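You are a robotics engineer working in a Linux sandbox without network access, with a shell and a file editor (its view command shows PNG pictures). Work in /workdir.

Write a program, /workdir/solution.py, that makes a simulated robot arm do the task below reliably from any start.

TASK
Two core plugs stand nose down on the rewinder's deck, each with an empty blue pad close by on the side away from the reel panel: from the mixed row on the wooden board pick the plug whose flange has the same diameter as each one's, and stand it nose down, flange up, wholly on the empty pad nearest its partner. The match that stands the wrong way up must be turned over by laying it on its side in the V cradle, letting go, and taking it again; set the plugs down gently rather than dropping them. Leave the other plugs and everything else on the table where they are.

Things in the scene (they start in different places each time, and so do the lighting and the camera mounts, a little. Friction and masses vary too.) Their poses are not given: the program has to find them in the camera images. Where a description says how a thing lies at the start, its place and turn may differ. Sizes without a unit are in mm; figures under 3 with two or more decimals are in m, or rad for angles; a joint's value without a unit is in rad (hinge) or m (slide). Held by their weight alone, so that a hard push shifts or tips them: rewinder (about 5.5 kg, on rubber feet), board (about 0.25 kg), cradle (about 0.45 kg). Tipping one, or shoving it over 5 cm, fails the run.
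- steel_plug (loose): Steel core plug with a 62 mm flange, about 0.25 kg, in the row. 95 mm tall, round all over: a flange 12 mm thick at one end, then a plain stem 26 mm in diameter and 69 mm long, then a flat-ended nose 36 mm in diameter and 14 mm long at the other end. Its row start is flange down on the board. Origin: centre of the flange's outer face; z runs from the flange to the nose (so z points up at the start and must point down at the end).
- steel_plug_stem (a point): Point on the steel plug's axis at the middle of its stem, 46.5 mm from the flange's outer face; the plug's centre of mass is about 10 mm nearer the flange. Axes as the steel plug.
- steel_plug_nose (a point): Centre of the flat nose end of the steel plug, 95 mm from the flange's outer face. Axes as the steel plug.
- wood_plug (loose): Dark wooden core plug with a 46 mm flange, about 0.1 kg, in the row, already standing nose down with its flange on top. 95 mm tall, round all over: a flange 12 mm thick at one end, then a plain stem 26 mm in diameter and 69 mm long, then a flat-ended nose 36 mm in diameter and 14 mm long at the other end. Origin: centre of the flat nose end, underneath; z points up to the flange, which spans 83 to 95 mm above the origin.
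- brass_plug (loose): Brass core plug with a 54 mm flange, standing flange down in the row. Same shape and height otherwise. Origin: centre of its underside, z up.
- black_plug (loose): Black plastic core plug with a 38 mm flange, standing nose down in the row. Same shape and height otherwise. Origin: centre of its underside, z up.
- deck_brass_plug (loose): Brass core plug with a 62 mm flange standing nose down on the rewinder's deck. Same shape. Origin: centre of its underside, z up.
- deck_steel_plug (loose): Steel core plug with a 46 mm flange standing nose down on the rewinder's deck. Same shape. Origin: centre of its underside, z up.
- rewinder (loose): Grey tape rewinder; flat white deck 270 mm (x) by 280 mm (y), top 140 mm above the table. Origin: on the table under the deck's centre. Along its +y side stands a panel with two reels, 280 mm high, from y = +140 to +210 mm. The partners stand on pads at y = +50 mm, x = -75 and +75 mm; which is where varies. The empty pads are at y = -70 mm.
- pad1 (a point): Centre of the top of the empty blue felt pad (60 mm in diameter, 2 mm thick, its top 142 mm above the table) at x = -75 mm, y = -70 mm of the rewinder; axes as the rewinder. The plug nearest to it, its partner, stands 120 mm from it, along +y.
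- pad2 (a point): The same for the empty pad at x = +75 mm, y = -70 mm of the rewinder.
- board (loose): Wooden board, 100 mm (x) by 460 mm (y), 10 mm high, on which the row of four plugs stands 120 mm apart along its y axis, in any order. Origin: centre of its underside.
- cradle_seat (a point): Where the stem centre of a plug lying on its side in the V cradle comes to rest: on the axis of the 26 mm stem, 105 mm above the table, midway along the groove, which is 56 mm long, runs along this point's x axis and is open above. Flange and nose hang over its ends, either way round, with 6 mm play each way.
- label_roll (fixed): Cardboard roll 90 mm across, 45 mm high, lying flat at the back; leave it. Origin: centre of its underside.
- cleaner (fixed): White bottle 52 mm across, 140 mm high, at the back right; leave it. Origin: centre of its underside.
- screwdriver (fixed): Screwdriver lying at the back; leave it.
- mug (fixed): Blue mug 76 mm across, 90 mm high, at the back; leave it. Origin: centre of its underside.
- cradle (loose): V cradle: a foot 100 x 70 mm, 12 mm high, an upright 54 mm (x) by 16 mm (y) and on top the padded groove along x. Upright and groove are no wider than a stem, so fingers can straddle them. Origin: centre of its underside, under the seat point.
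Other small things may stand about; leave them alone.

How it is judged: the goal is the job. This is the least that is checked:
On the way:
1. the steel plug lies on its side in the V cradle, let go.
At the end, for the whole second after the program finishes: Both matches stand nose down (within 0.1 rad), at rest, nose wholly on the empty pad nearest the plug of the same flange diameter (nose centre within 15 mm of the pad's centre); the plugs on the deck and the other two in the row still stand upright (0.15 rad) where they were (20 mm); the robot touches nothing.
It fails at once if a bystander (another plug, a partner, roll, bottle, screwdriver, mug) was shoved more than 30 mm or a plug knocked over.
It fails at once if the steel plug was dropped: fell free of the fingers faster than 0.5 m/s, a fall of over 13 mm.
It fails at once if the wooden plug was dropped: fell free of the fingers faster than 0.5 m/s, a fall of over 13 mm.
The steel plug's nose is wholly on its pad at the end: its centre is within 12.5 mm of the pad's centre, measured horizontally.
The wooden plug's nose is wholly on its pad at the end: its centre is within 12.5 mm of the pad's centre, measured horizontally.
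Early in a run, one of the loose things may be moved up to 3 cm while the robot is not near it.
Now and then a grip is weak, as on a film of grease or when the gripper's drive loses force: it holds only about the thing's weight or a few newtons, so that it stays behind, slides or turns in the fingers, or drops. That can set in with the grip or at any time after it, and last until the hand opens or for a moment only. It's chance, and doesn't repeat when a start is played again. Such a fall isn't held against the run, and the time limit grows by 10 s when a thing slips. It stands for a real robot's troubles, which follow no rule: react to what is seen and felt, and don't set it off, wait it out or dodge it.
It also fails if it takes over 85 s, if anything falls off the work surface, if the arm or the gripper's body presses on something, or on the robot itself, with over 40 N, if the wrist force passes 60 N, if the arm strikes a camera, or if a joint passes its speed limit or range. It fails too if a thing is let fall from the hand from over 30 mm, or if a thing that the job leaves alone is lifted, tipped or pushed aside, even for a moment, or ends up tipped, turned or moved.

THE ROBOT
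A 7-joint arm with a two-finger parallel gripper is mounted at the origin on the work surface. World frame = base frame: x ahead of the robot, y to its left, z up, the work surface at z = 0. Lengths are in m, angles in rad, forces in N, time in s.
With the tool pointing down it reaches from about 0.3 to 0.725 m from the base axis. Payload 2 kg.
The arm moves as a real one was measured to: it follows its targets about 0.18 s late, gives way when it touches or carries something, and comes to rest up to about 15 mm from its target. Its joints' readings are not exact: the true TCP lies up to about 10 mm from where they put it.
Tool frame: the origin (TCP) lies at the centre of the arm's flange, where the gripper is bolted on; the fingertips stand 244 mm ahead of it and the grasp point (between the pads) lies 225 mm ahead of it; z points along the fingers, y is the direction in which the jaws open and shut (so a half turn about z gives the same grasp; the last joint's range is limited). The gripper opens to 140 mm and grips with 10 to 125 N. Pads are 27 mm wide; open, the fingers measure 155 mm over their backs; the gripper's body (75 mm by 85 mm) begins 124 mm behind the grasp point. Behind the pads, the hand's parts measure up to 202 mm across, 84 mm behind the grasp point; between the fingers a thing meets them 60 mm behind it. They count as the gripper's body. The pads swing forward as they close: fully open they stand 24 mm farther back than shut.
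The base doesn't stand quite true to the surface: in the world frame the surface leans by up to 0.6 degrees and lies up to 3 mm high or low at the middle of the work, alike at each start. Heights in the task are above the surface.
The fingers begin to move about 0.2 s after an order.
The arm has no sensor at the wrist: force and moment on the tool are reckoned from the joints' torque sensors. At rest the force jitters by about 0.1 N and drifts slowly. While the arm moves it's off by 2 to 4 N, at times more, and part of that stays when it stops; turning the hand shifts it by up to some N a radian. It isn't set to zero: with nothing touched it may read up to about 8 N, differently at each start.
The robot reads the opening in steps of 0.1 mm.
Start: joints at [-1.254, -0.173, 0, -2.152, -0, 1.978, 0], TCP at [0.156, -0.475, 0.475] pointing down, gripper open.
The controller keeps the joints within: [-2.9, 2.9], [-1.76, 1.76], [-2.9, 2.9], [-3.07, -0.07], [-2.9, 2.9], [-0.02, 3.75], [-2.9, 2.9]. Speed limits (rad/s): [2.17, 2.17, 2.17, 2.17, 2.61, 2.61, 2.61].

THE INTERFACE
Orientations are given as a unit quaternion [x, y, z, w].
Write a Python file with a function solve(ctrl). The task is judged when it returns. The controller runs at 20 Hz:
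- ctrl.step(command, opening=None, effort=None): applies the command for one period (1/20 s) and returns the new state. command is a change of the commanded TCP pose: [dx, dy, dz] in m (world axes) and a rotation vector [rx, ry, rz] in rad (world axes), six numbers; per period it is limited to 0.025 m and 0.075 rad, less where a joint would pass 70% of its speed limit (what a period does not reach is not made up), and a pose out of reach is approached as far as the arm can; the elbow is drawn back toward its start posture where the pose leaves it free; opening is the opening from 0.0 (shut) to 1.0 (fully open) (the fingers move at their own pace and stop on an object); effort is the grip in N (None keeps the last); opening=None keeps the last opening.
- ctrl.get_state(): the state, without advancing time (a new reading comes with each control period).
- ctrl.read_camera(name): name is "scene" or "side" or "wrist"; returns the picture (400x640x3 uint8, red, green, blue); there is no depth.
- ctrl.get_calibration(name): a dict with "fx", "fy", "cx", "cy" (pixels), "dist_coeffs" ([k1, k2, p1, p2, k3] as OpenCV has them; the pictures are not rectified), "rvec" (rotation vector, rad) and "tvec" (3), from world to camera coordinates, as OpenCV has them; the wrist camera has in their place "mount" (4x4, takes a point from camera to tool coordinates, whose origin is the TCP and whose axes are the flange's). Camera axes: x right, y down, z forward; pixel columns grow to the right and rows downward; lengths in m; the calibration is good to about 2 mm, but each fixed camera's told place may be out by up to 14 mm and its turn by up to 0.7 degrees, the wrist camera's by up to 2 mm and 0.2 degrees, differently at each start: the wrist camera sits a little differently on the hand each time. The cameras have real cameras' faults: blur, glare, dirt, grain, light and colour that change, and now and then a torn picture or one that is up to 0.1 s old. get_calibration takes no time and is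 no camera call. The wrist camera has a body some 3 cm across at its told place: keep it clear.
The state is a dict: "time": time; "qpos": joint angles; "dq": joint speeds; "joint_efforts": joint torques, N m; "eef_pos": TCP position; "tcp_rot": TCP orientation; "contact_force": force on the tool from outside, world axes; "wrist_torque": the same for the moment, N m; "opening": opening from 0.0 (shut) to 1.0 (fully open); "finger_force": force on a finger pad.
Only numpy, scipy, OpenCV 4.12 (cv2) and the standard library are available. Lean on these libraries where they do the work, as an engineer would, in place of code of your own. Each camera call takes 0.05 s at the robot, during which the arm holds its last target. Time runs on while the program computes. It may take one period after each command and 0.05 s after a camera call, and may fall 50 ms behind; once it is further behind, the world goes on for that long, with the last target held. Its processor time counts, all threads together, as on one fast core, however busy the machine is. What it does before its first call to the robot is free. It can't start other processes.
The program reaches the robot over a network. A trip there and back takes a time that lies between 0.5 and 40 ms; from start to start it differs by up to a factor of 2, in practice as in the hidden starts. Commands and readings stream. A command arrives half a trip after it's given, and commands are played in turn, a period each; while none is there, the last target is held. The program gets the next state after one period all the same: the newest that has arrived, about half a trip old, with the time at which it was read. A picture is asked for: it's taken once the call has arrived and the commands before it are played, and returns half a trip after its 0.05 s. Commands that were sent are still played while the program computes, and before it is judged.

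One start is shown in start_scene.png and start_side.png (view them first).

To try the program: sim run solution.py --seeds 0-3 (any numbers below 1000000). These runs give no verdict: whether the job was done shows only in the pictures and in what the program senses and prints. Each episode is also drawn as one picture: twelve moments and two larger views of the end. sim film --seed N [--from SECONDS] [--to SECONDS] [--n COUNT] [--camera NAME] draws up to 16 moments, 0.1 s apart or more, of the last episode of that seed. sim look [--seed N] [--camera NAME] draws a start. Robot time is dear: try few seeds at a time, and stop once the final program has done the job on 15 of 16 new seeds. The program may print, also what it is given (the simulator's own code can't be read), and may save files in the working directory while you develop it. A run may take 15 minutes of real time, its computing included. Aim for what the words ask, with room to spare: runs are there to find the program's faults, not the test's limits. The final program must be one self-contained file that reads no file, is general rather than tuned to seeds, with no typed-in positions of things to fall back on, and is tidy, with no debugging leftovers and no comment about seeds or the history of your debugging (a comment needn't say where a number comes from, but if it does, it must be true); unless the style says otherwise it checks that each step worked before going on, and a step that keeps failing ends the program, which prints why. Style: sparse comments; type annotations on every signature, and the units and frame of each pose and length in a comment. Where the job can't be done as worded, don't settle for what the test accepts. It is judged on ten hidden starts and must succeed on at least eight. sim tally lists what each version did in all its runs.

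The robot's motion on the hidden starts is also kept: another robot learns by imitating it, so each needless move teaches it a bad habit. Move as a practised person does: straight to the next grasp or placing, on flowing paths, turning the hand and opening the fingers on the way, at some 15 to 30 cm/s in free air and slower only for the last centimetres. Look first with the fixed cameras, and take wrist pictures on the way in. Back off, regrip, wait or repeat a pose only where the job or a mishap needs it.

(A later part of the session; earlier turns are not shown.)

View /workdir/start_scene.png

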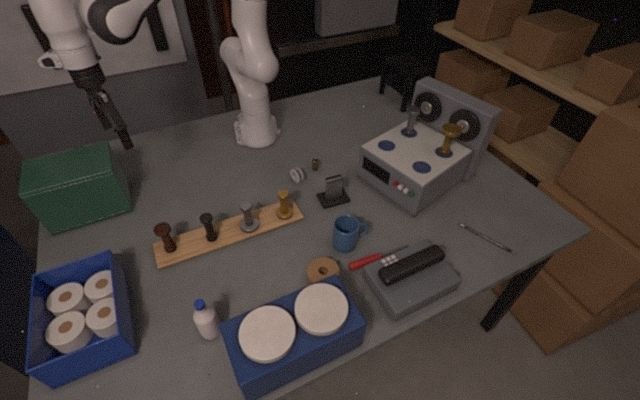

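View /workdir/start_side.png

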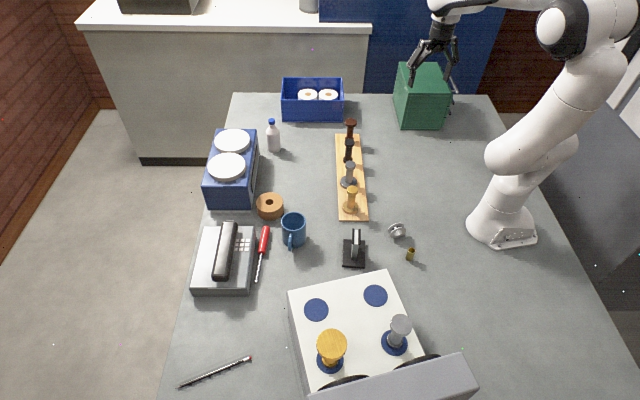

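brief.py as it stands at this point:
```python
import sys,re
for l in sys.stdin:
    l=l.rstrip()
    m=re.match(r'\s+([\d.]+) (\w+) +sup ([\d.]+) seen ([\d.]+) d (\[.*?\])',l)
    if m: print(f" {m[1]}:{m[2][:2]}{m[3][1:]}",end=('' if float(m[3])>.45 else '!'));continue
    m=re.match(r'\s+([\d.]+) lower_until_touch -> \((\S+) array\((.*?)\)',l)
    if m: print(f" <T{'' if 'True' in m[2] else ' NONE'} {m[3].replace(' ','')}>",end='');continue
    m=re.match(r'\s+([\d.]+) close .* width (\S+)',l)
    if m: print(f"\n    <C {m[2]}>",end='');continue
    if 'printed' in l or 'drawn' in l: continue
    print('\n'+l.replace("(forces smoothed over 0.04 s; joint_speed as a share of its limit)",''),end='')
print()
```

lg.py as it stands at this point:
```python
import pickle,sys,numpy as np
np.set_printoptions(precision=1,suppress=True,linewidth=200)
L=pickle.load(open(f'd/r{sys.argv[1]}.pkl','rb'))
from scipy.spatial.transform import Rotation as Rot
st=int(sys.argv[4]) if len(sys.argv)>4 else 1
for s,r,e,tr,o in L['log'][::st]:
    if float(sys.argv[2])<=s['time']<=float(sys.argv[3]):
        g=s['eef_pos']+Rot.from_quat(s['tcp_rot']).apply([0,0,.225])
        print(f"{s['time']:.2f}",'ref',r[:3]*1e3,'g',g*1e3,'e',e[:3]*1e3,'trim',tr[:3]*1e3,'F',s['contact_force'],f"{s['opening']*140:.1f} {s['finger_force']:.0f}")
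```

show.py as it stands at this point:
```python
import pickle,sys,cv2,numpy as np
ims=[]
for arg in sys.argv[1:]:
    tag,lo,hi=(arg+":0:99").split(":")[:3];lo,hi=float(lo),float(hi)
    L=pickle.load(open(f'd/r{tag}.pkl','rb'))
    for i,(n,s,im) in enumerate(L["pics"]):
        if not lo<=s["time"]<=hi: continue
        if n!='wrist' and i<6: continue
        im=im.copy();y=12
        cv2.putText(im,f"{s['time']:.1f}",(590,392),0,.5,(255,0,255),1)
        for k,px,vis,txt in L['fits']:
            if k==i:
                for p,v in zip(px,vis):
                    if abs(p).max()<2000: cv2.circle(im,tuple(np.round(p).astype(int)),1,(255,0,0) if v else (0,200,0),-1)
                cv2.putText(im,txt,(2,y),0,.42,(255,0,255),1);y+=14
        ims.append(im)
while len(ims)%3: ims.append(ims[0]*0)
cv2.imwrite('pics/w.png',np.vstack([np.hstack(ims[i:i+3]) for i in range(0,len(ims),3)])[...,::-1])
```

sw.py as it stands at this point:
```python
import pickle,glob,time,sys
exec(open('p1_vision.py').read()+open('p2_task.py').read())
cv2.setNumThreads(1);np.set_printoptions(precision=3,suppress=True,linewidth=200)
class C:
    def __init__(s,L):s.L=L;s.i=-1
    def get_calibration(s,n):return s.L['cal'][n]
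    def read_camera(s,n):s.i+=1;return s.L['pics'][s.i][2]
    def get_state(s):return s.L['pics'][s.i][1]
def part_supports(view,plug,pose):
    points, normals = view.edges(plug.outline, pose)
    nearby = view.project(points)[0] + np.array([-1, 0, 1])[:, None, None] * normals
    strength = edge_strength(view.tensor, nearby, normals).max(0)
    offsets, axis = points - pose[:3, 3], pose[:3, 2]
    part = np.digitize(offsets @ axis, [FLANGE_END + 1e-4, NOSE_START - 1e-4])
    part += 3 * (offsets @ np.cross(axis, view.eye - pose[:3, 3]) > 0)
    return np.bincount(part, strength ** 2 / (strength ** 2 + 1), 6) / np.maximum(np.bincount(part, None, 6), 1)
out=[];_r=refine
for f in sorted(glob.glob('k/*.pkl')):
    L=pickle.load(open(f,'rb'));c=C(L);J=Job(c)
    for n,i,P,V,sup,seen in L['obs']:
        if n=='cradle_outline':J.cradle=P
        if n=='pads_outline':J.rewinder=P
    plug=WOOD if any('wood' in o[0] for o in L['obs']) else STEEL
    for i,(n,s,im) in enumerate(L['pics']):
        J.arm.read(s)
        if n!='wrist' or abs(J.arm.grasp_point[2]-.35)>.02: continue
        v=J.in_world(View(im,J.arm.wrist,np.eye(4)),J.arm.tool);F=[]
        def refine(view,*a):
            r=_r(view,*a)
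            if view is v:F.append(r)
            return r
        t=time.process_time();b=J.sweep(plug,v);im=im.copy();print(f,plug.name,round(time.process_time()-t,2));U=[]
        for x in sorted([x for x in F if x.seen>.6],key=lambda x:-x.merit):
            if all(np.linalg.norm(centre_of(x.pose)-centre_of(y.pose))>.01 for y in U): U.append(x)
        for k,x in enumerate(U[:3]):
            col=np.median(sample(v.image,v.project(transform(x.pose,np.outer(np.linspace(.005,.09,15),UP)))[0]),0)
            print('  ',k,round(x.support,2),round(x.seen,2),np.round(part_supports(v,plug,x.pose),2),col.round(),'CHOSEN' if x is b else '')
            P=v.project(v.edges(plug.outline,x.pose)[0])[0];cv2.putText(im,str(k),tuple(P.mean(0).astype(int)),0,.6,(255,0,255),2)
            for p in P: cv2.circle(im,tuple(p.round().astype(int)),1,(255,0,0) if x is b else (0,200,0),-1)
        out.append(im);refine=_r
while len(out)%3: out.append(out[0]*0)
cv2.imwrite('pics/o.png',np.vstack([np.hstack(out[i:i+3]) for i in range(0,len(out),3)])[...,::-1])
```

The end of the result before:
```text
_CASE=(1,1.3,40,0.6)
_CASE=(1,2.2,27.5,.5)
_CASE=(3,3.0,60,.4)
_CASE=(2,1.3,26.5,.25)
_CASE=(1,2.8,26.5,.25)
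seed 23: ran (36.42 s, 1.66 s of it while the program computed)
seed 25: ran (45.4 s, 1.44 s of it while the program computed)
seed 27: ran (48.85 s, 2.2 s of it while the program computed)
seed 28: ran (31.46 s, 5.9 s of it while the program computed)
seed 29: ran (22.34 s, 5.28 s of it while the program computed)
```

```bash
cd /workdir && python3 brief.py < logd1.txt | tail -8; (cat dev.py; sed "s/=CASE/=(1,2.8,26.5,.25)/" drop.py) > dv5.py; (cat dev.py; sed "s/=CASE/=(3,1.5,60,.4)/" drop.py) > dv1.py
sim run dv5.py --seeds 29 > logd5.txt; sim run dv1.py --seeds 23 > logd1.txt; cat logd5.txt logd1.txt | python3 brief.py
```

```text
  peaks : {'wrist_N': 19.71, 'joint_speed': 0.67} 3.5:st.57
    <C 23.3> 6.2:st.62 8.8:st.66 8.8:cr.83 <T [0.1,0.8,0.7]> 11.2:st.54 13.3:st.70
    <C 22.8> 15.1:st.76 17.7:st.74 17.7:pa.93 <T [2.1,1.9,-2.]> 19.5:st.72 20.5:pa.95 20.6:st.70 24.1:wo.74
    <C 43.8> 26.3:wo.67
    Looking for the wooden plug: it slipped out of the fingers. 30.3:wo.53 33.6:wo.85
    Stopped: the hand ran into something.
    tag 524001
1 run

seed 29: ran (25.92 s, 6.52 s of it while the program computed)
  peaks : {'wrist_N': 3.69, 'joint_speed': 0.67} 3.1:st.53
    <C 23.4> 5.5:st.41! 5.5:st.37!
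    Looking for the steel plug: it slipped out of the fingers. 10.4:st.00! 13.5:st.33! 16.7:st.45! 20.1:st.00! 23.3:st.00!
    Stopped: the steel plug cannot be found.
    tag 524202
1 run
seed 23: stopped at 41.33 s: the arm or the gripper's body pressed on something with over 40 N (41.33 s, 1.85 s of it while the program computed)
  peaks : {'wrist_N': 7.84, 'joint_speed': 0.69} 3.6:st.65
    <C 23.0> 6.1:st.67 8.8:st.69 8.8:cr.84 <T [-0.,0.9,0.8]> 11.2:st.59 13.2:st.73
    <C 22.8> 15.1:st.80 17.7:st.76 17.7:pa.94 <T [2.1,1.9,-2.]> 19.5:st.74 20.6:pa.96 20.6:st.73 24.1:wo.75
    <C 43.8> 26.4:wo.69
    Looking for the wooden plug: it slipped out of the fingers. 29.6:wo.00! 33.5:wo.71
    <C 22.7> 36.0:wo.68
    tag 524001
1 run
```

```bash
cd /workdir && tail -9 logd1.txt | cut -c1-230; python3 lg.py 524001 35 42 6; ls -t pics | head -3; python3 show.py 524202:3:24
```

```bash
cd /workdir && sim film --seed 23 --from 34 --to 41.3 --n 8 --camera side
```

```text
    26.4 wooden sup 0.69 seen 0.84 d [-0.2  0.3 -1.5] [-0.1  0.6 -0. ] at [ -1.5  -1.  206.1] 0.03s
    Looking for the wooden plug: it slipped out of the fingers.
    29.6 wooden sup 0.00 seen 0.00 d [  -0.9 -113.    -0. ] [ -0.  -0. 180.] at [475.    9.  103.3] 0.02s
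    33.5 wooden sup 0.71 seen 1.00 d [-5.2  1.2 -0.3] [-0.3 -1.7  0.4] at [ 379.  -421.6   21.7] 0.06s
    35.5 close -> None width 22.7 ff 59 F [-9.9 -2.6 -4.3] err [-0.7  1.1  0.3] q [-0.9  0.3  0.  -2.3  1.   2.8  1.5]
    36.0 wooden sup 0.68 seen 0.52 d [-0.9 -0.8 -0.9] [ 0.  -1.6  0. ] at [ 45.2  -1.8 212.4] 0.03s
    tag 524001
seed 23 drawn, picture: /workdir/pics/film_62_23.png
1 run
35.03 ref [ 424.  -427.4   32.4] g [ 424.7 -427.    35.1] e [ 1.4 -0.9  2. ] trim [-0.3 -3.3  1.2] F [-7.3 -2.9 -0.3] 56.0 0
35.33 ref [ 424.  -427.4   32.4] g [ 426.  -428.6   36.4] e [-0.2  1.   1.4] trim [-0.1 -3.1  2.4] F [-9.4 -3.5 -0.6] 39.9 0
35.63 ref [ 424.  -427.4   35.3] g [ 426.  -428.3   37.1] e [-0.4  0.8  0.5] trim [-0.4 -2.5  2.7] F [-9.1 -2.8 -3.2] 22.7 59
35.93 ref [ 424.  -427.4   88.7] g [ 426.6 -427.2   51.3] e [-0.3  0.1  0.2] trim [-0.4 -2.4  2.8] F [-8.8 -3.1 -3.3] 22.7 59
36.31 ref [ 424.  -427.4  186.4] g [ 429.9 -425.5  135.7] e [-6.6 -0.8  5.7] trim [-0.8 -2.4  3.1] F [-7.9 -1.6 -3.1] 22.7 59
36.61 ref [ 424.  -426.8  227.3] g [ 425.8 -423.9  211.4] e [-3.5 -3.8  4.2] trim [-1.2 -2.8  3.6] F [-8.7 -3.4 -1. ] 22.7 59
36.91 ref [ 424.  -423.7  228.1] g [ 422.4 -424.7  234.6] e [-1.4 -1.3 -1.8] trim [-2.2 -3.5  3.6] F [-7.2 -3.9 -2.1] 22.7 59
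37.21 ref [ 423.8 -416.2  228.1] g [ 419.7 -421.   232.2] e [ 1.3 -0.7 -0.2] trim [-2.1 -3.9  3.1] F [-8.2 -3.1 -1.2] 22.7 59
37.51 ref [ 423.4 -402.7  228.2] g [ 418.1 -413.5  231.1] e [2.3 1.1 1.3] trim [-1.6 -3.8  3.3] F [-8.1 -3.9 -1.1] 22.7 59
37.81 ref [ 422.9 -382.4  228.4] g [ 417.3 -397.6  232.1] e [2.5 1.1 0.3] trim [-1.  -3.5  3.5] F [-7.2 -4.6 -1.8] 22.7 59
38.11 ref [ 422.2 -354.9  228.6] g [ 415.8 -375.5  232.8] e [ 2.8  1.  -0.7] trim [-0.6 -3.3  3.4] F [-7.  -2.8 -1.6] 22.7 59
38.41 ref [ 421.3 -320.7  228.9] g [ 415.5 -347.1  231.9] e [2.5 2.  0.2] trim [-0.2 -3.1  3.4] F [-5.8 -2.4 -1.3] 22.7 59
38.71 ref [ 420.3 -280.6  229.2] g [ 415.9 -311.5  231.5] e [1.2 2.1 1.3] trim [ 0.  -2.8  3.5] F [-6.  -3.  -1.4] 22.7 59
39.01 ref [ 419.1 -236.4  229.5] g [ 416.7 -270.3  232.9] e [-0.   2.   0.4] trim [ 0.1 -2.6  3.6] F [-3.8 -1.4 -1.8] 22.7 59
39.31 ref [ 417.9 -189.9  229.9] g [ 416.1 -225.3  233.8] e [0.3 1.9 0.3] trim [ 0.1 -2.4  3.6] F [-4.8  0.1 -2.4] 22.7 59
39.61 ref [ 416.7 -143.   230.3] g [ 416.3 -178.3  235. ] e [ 0.2  1.9 -0.1] trim [ 0.1 -2.2  3.6] F [-2.7  1.2 -0.8] 22.7 59
39.91 ref [415.5 -96.1 230.6] g [ 415.8 -131.4  235.8] e [ 0.4  2.6 -0.5] trim [ 0.1 -1.9  3.6] F [-4.1  1.7 -1.5] 22.7 59
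40.21 ref [414.3 -49.2 231. ] g [414.8 -85.  236.4] e [ 0.8  4.2 -0.9] trim [ 0.2 -1.6  3.5] F [-4.   3.5 -1.1] 22.7 59
40.51 ref [413.1  -2.3 231.3] g [413.2 -40.5 236.8] e [ 1.3  7.3 -1.4] trim [ 0.3 -1.   3.4] F [-5.2  3.5 -1.4] 22.7 59
40.81 ref [411.9  44.2 231.7] g [410.8 -21.6 241.7] e [ 3.6 30.7 -4.5] trim [0.5 0.8 3.1] F [-5.9  3.7 -1.4] 22.7 59
41.11 ref [410.8  88.3 232. ] g [416.    1.3 242.7] e [-0.7 55.4 -5.8] trim [0.7 5.9 2.4] F [-7.1  5.3 -1. ] 22.7 59
film_62_23.png
film_61_29.png
w.png
```

```text
picture: /workdir/pics/part_0_23.png
```

View /workdir/pics/part_0_23.png

View /workdir/pics/film_61_29.png

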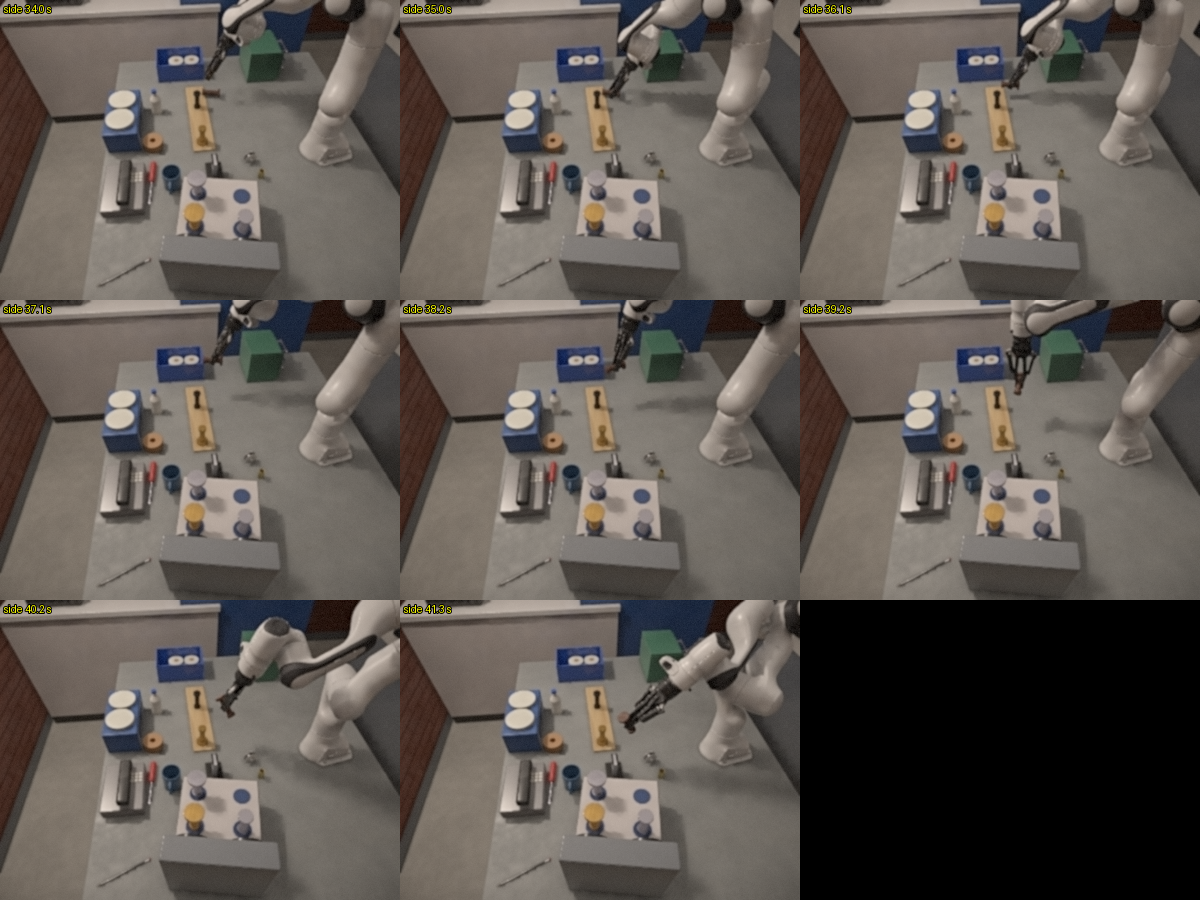

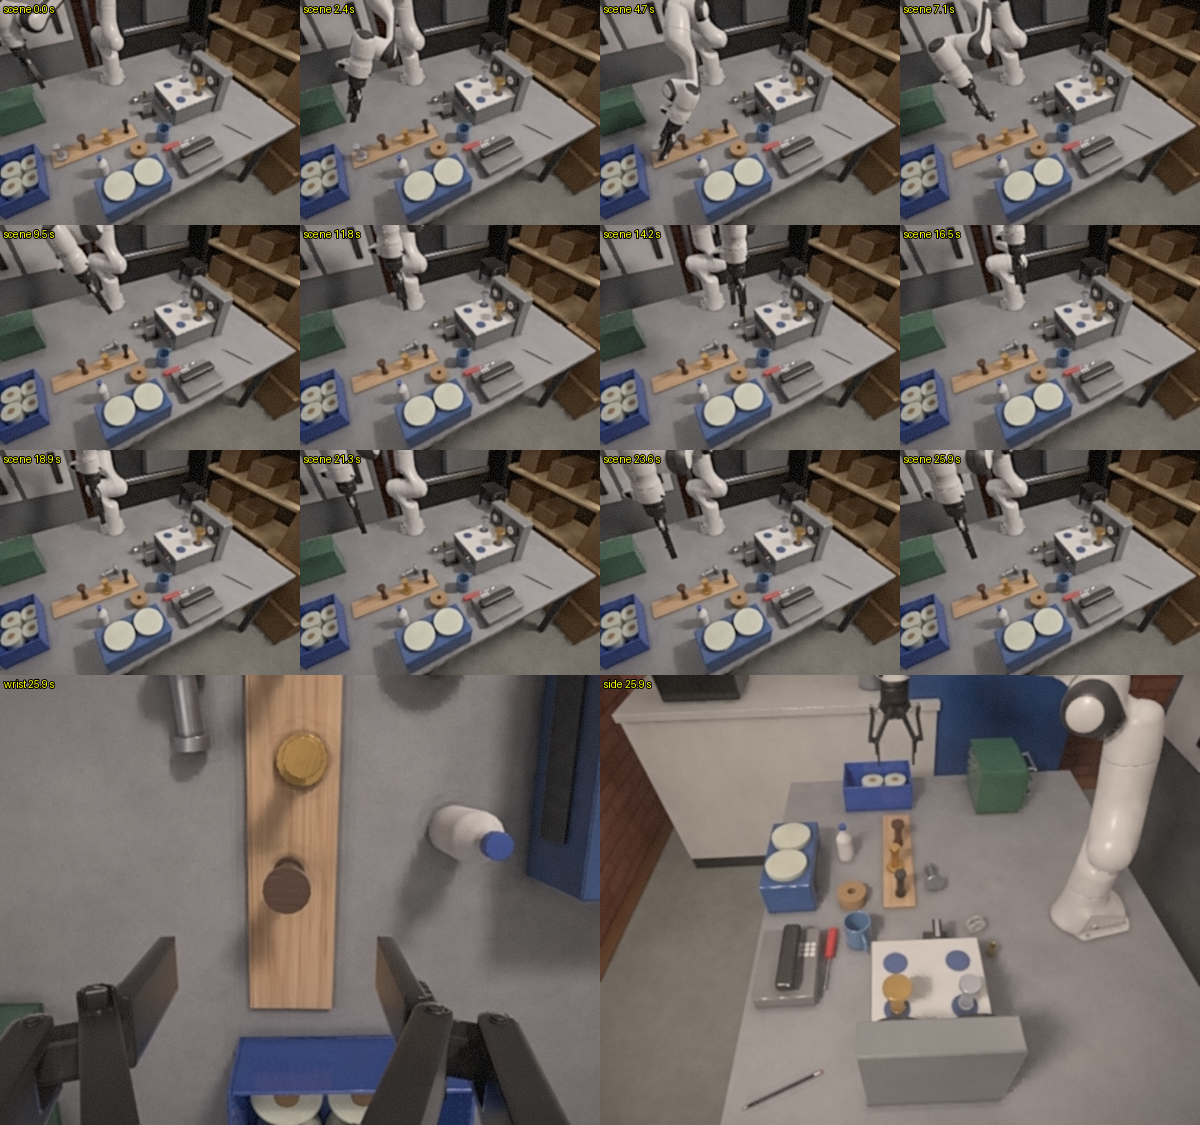

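```bash
cd /workdir && export OMP_NUM_THREADS=1; python3 - <<'E'
import pickle,numpy as np
np.set_printoptions(precision=2,suppress=True,linewidth=200)
L=pickle.load(open('d/r524001.pkl','rb'))
for s,r,*_ in L['log'][-130::8]: print(round(s['time'],1),s['qpos'],r, s['eef_pos'])
import glob
Q=[]
for f in glob.glob('d/r*.pkl'):
    L=pickle.load(open(f,'rb'))
    if not L['log']: continue
    q=np.array([l[0]['qpos'] for l in L['log']]);print(f,q.min(0),q.max(0))
E
mkdir -p k0; mv k/* k0/; cp d/r524202.pkl k/; python3 - <<'E'
s=open('/workdir/sw.py').read()
s=s.replace("        v=J.in_world(","        if i+2>=len(L['pics']) or L['pics'][i+2][1]['time']-s['time']>.4: continue\n        im=np.mean([p[2] for p in L['pics'][i:i+3]],0).astype('u1')\n        v=J.in_world(")
open('/workdir/sw3.py','w').write(s)
E
python3 sw3.py
```

View /workdir/pics/o.png

```text
34.8 [-0.83  0.23  0.01 -2.35  1.    2.81  1.53] [ 0.42 -0.43  0.03 -3.29 -0.47] [ 0.32 -0.41  0.25]
35.2 [-0.86  0.26  0.04 -2.33  1.04  2.82  1.49] [ 0.42 -0.43  0.03 -3.29 -0.47] [ 0.32 -0.41  0.24]
35.6 [-0.87  0.26  0.05 -2.33  1.03  2.82  1.5 ] [ 0.42 -0.43  0.03 -3.29 -0.47] [ 0.32 -0.41  0.24]
36.0 [-0.87  0.2   0.05 -2.35  0.93  2.79  1.6 ] [ 0.42 -0.43  0.1  -3.29 -0.47] [ 0.33 -0.41  0.26]
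36.5 [-0.89 -0.05  0.01 -2.36  0.61  2.6   1.92] [ 0.42 -0.43  0.22 -3.29 -0.47] [ 0.32 -0.41  0.37]
36.9 [-0.9  -0.13  0.   -2.3   0.5   2.46  2.03] [ 0.42 -0.42  0.23 -3.27 -0.47] [ 0.32 -0.41  0.44]
37.3 [-0.9  -0.13 -0.   -2.28  0.47  2.43  2.02] [ 0.42 -0.41  0.23 -3.2  -0.44] [ 0.32 -0.41  0.44]
37.7 [-0.9  -0.13 -0.   -2.26  0.43  2.35  1.96] [ 0.42 -0.39  0.23 -3.05 -0.39] [ 0.33 -0.4   0.44]
38.1 [-0.87 -0.13  0.   -2.22  0.36  2.24  1.86] [ 0.42 -0.36  0.23 -2.81 -0.31] [ 0.34 -0.39  0.45]
38.5 [-0.82 -0.12  0.03 -2.18  0.25  2.12  1.73] [ 0.42 -0.31  0.23 -2.49 -0.19] [ 0.37 -0.36  0.45]
38.9 [-0.75 -0.16  0.08 -2.18  0.12  2.05  1.57] [ 0.42 -0.26  0.23 -2.1  -0.06] [ 0.4  -0.31  0.46]
39.3 [-0.65 -0.25  0.16 -2.27 -0.01  2.04  1.39] [ 0.42 -0.2   0.23 -1.67  0.09] [ 0.42 -0.22  0.46]
39.7 [-0.51 -0.4   0.22 -2.44 -0.12  2.12  1.2 ] [ 0.42 -0.14  0.23 -1.22  0.25] [ 0.41 -0.13  0.46]
40.1 [-0.34 -0.6   0.24 -2.65 -0.19  2.27  0.98] [ 0.41 -0.07  0.23 -0.78  0.4 ] [ 0.38 -0.04  0.45]
40.5 [-0.14 -0.83  0.21 -2.88 -0.24  2.46  0.74] [ 0.41 -0.01  0.23 -0.34  0.56] [0.33 0.02 0.43]
40.9 [ 0.17 -1.   -0.13 -3.03 -0.64  2.54  0.71] [0.41 0.05 0.23 0.1  0.71] [0.29 0.03 0.42]
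41.3 [ 0.68 -1.26 -0.72 -3.04 -1.28  2.3   0.84] [0.41 0.11 0.23 0.51 0.85] [0.28 0.02 0.41]
d/r549203.pkl [-1.86 -0.64 -0.46 -2.7  -0.57  1.68  0.  ] [ 0.68  0.58  1.93 -1.34  1.59  2.54  2.6 ]
d/r562731.pkl [-1.25 -0.55 -0.36 -2.64 -0.99  1.71 -0.  ] [ 0.49  0.34  1.25 -1.84  1.36  2.39  2.6 ]
d/r559491.pkl [-1.61 -0.79 -0.12 -2.75 -0.62  1.61 -0.  ] [ 0.48  0.37  1.71 -1.84  1.12  2.58  2.42]
d/r552447.pkl [-1.25 -0.36 -0.47 -2.67 -1.16  1.43 -0.  ] [ 0.5   0.44  0.59 -1.49  1.36  2.46  2.41]
d/r537123.pkl [-1.25 -0.47 -0.15 -2.54 -1.07  1.67 -0.  ] [ 0.33  0.38  1.04 -1.53  1.08  2.38  2.49]
d/r539397.pkl [-1.25 -0.33 -0.09 -2.59 -1.17  1.46 -0.  ] [ 0.5   0.4   0.77 -1.81  1.2   2.5   2.35]
d/r524351.pkl [-1.25 -0.38 -0.51 -2.6  -1.23  1.61 -0.  ] [ 0.66  0.33  0.77 -1.54  1.22  2.46  2.59]
d/r559178.pkl [-1.25 -0.51 -0.66 -2.73 -1.08  1.59  0.  ] [ 0.9   0.4   1.21 -1.53  1.44  2.51  2.72]
d/r573895.pkl [-1.25 -0.41 -0.6  -2.7  -1.02  1.62 -0.  ] [ 0.71  0.41  0.84 -1.54  1.45  2.46  2.66]
d/r538380.pkl [-1.25 -0.35 -0.13 -2.46 -1.09  1.33 -0.  ] [ 0.41  0.7   0.78 -1.34  1.22  2.4   2.31]
d/r522369.pkl [-1.25 -0.37 -0.21 -2.54 -1.4   1.43 -0.  ] [ 0.52  0.42  0.78 -1.74  1.29  2.66  2.44]
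d/r524001.pkl [-1.39 -1.32 -0.79 -3.04 -1.35  1.51  0.  ] [ 0.74  0.54  1.34 -1.4   1.29  2.82  2.43]
d/r551382.pkl [-1.25 -0.47 -0.22 -2.55 -1.13  1.55 -0.  ] [ 0.43  0.59  1.02 -1.55  1.2   2.41  2.37]
d/r534105.pkl [-1.3  -0.4  -0.42 -2.53 -1.29  1.66 -0.  ] [ 0.44  0.48  0.92 -1.38  1.19  2.49  2.58]
d/r547124.pkl [-1.4  -0.55 -0.59 -2.76 -1.09  1.73 -0.  ] [ 0.54  0.34  1.41 -1.64  1.26  2.4   2.52]
d/r524202.pkl [-1.25 -0.67 -0.29 -2.32 -1.1   1.47 -0.  ] [-0.23  0.48  0.42 -1.45  0.62  2.54  1.89]
d/r552077.pkl [-1.25 -0.5  -0.24 -2.55 -0.97  1.33 -0.  ] [ 0.4   0.67  1.09 -1.2   1.21  2.32  2.27]
d/r548583.pkl [-1.34 -0.45 -0.58 -2.56 -1.21  1.63  0.  ] [ 0.54  0.23  1.08 -1.61  1.1   2.43  2.58]
d/r534882.pkl [-1.25 -0.4  -0.11 -2.66 -1.08  1.69 -0.  ] [ 0.46  0.36  0.88 -1.83  1.36  2.39  2.5 ]
d/r525122.pkl [-1.25 -0.44 -0.23 -2.46 -1.12  1.55  0.  ] [ 0.43  0.43  0.55 -1.78  1.21  2.51  2.49]
d/r547349.pkl [-1.25 -0.66 -0.27 -2.4  -1.15  1.51 -0.  ] [ 0.61  0.37  0.6  -1.43  0.77  2.42  2.35]
d/r539604.pkl [-1.82 -0.65 -0.3  -2.66 -0.73  1.44 -0.  ] [ 0.47  0.7   1.96 -1.38  1.22  2.46  2.33]
d/r531229.pkl [-1.8  -0.74 -0.09 -2.65 -0.65  1.61 -0.  ] [ 0.61  0.56  1.97 -1.33  1.11  2.46  2.47]
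d/r538240.pkl [-1.25 -0.35 -0.41 -2.64 -1.29  1.49 -0.  ] [ 0.53  0.32  0.63 -1.58  1.27  2.54  2.33]
d/r558790.pkl [-1.25 -0.51 -0.32 -2.56 -1.02  1.62 -0.  ] [ 0.5   0.48  1.15 -1.64  1.15  2.4   2.47]
d/r527897.pkl [-1.25 -0.35 -0.42 -2.68 -1.13  1.71 -0.  ] [ 0.37  0.34  0.78 -1.42  1.22  2.41  2.63]
d/r526350.pkl [-1.25 -0.23 -0.04 -2.41 -1.13  1.35 -0.  ] [ 0.37  0.63  0.52 -1.43  1.17  2.52  2.35]
d/r533893.pkl [-1.25 -0.37 -0.   -2.45 -0.94  1.43 -0.  ] [ 0.41  0.63  0.78 -1.46  1.11  2.33  2.24]
d/r556459.pkl [-1.25 -0.55 -0.19 -2.59 -1.03  1.58 -0.  ] [ 0.44  0.42  1.29 -1.58  1.19  2.53  2.32]
d/r516276.pkl [-1.25 -0.31 -0.35 -2.6  -1.14  1.7  -0.  ] [ 0.36  0.41  0.65 -1.33  1.16  2.43  2.54]
d/r570365.pkl [-1.25 -0.48 -0.23 -2.55 -1.08  1.29  0.  ] [ 0.37  0.61  1.07 -1.35  1.16  2.37  2.26]
d/r545696.pkl [-1.65 -0.74 -0.33 -2.71 -0.72  1.49  0.  ] [ 0.35  0.46  1.9  -1.54  1.16  2.48  2.25]
d/r543375.pkl [-1.33 -0.48 -0.09 -2.58 -1.32  1.39 -0.  ] [ 0.51  0.49  1.16 -1.63  1.25  2.5   2.37]
d/r542753.pkl [-1.25 -0.44 -0.32 -2.57 -1.09  1.48  0.  ] [ 0.57  0.48  0.79 -1.69  1.35  2.56  2.39]
k/r524202.pkl steel plug 2.01
   0 0.58 1.0 [0.72 0.59 0.66 0.61 0.71 0.44] [180. 188. 187.] 
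   1 0.4 1.0 [0.64 0.58 0.1  0.68 0.03 0.02] [158. 162. 160.] 
   2 0.4 1.0 [0.56 0.04 0.56 0.69 0.43 0.34] [100.  88.  84.] 
k/r524202.pkl steel plug 1.84
   0 0.64 1.0 [0.91 0.   0.   0.96 0.   0.  ] [55. 73. 90.] 
   1 0.61 1.0 [0.91 0.   0.   0.72 0.   0.  ] [50. 59. 79.] 
   2 0.44 0.89 [0.59 0.4  0.21 0.52 0.96 0.09] [ 64.  94. 124.] 
k/r524202.pkl steel plug 2.41
   0 0.45 0.63 [0.53 0.77 0.69 0.47 0.62 0.14] [162. 169. 169.] 
   1 0.4 0.65 [0.56 0.28 0.   0.41 0.42 0.  ] [54. 53. 52.] 
   2 0.34 0.82 [0.35 0.77 0.43 0.37 0.49 0.14] [86. 89. 96.] 
k/r524202.pkl steel plug 1.93
   0 0.35 1.0 [0.79 0.26 0.21 0.69 0.41 0.34] [137. 136. 119.] 
   1 0.33 0.67 [0.12 0.71 0.06 0.05 0.99 0.28] [200. 169. 125.] 
   2 0.31 0.9 [0.39 0.24 0.57 0.37 0.26 0.66] [145. 122.  69.] 
k/r524202.pkl steel plug 2.1
   0 0.46 1.0 [0.7  0.02 0.35 0.73 0.38 0.29] [206. 172. 136.] 
   1 0.44 1.0 [0.61 0.01 0.57 0.6  0.27 0.5 ] [201. 168. 100.] 
   2 0.44 1.0 [0.62 0.42 0.53 0.61 0.02 0.48] [112.  90.  79.]
```

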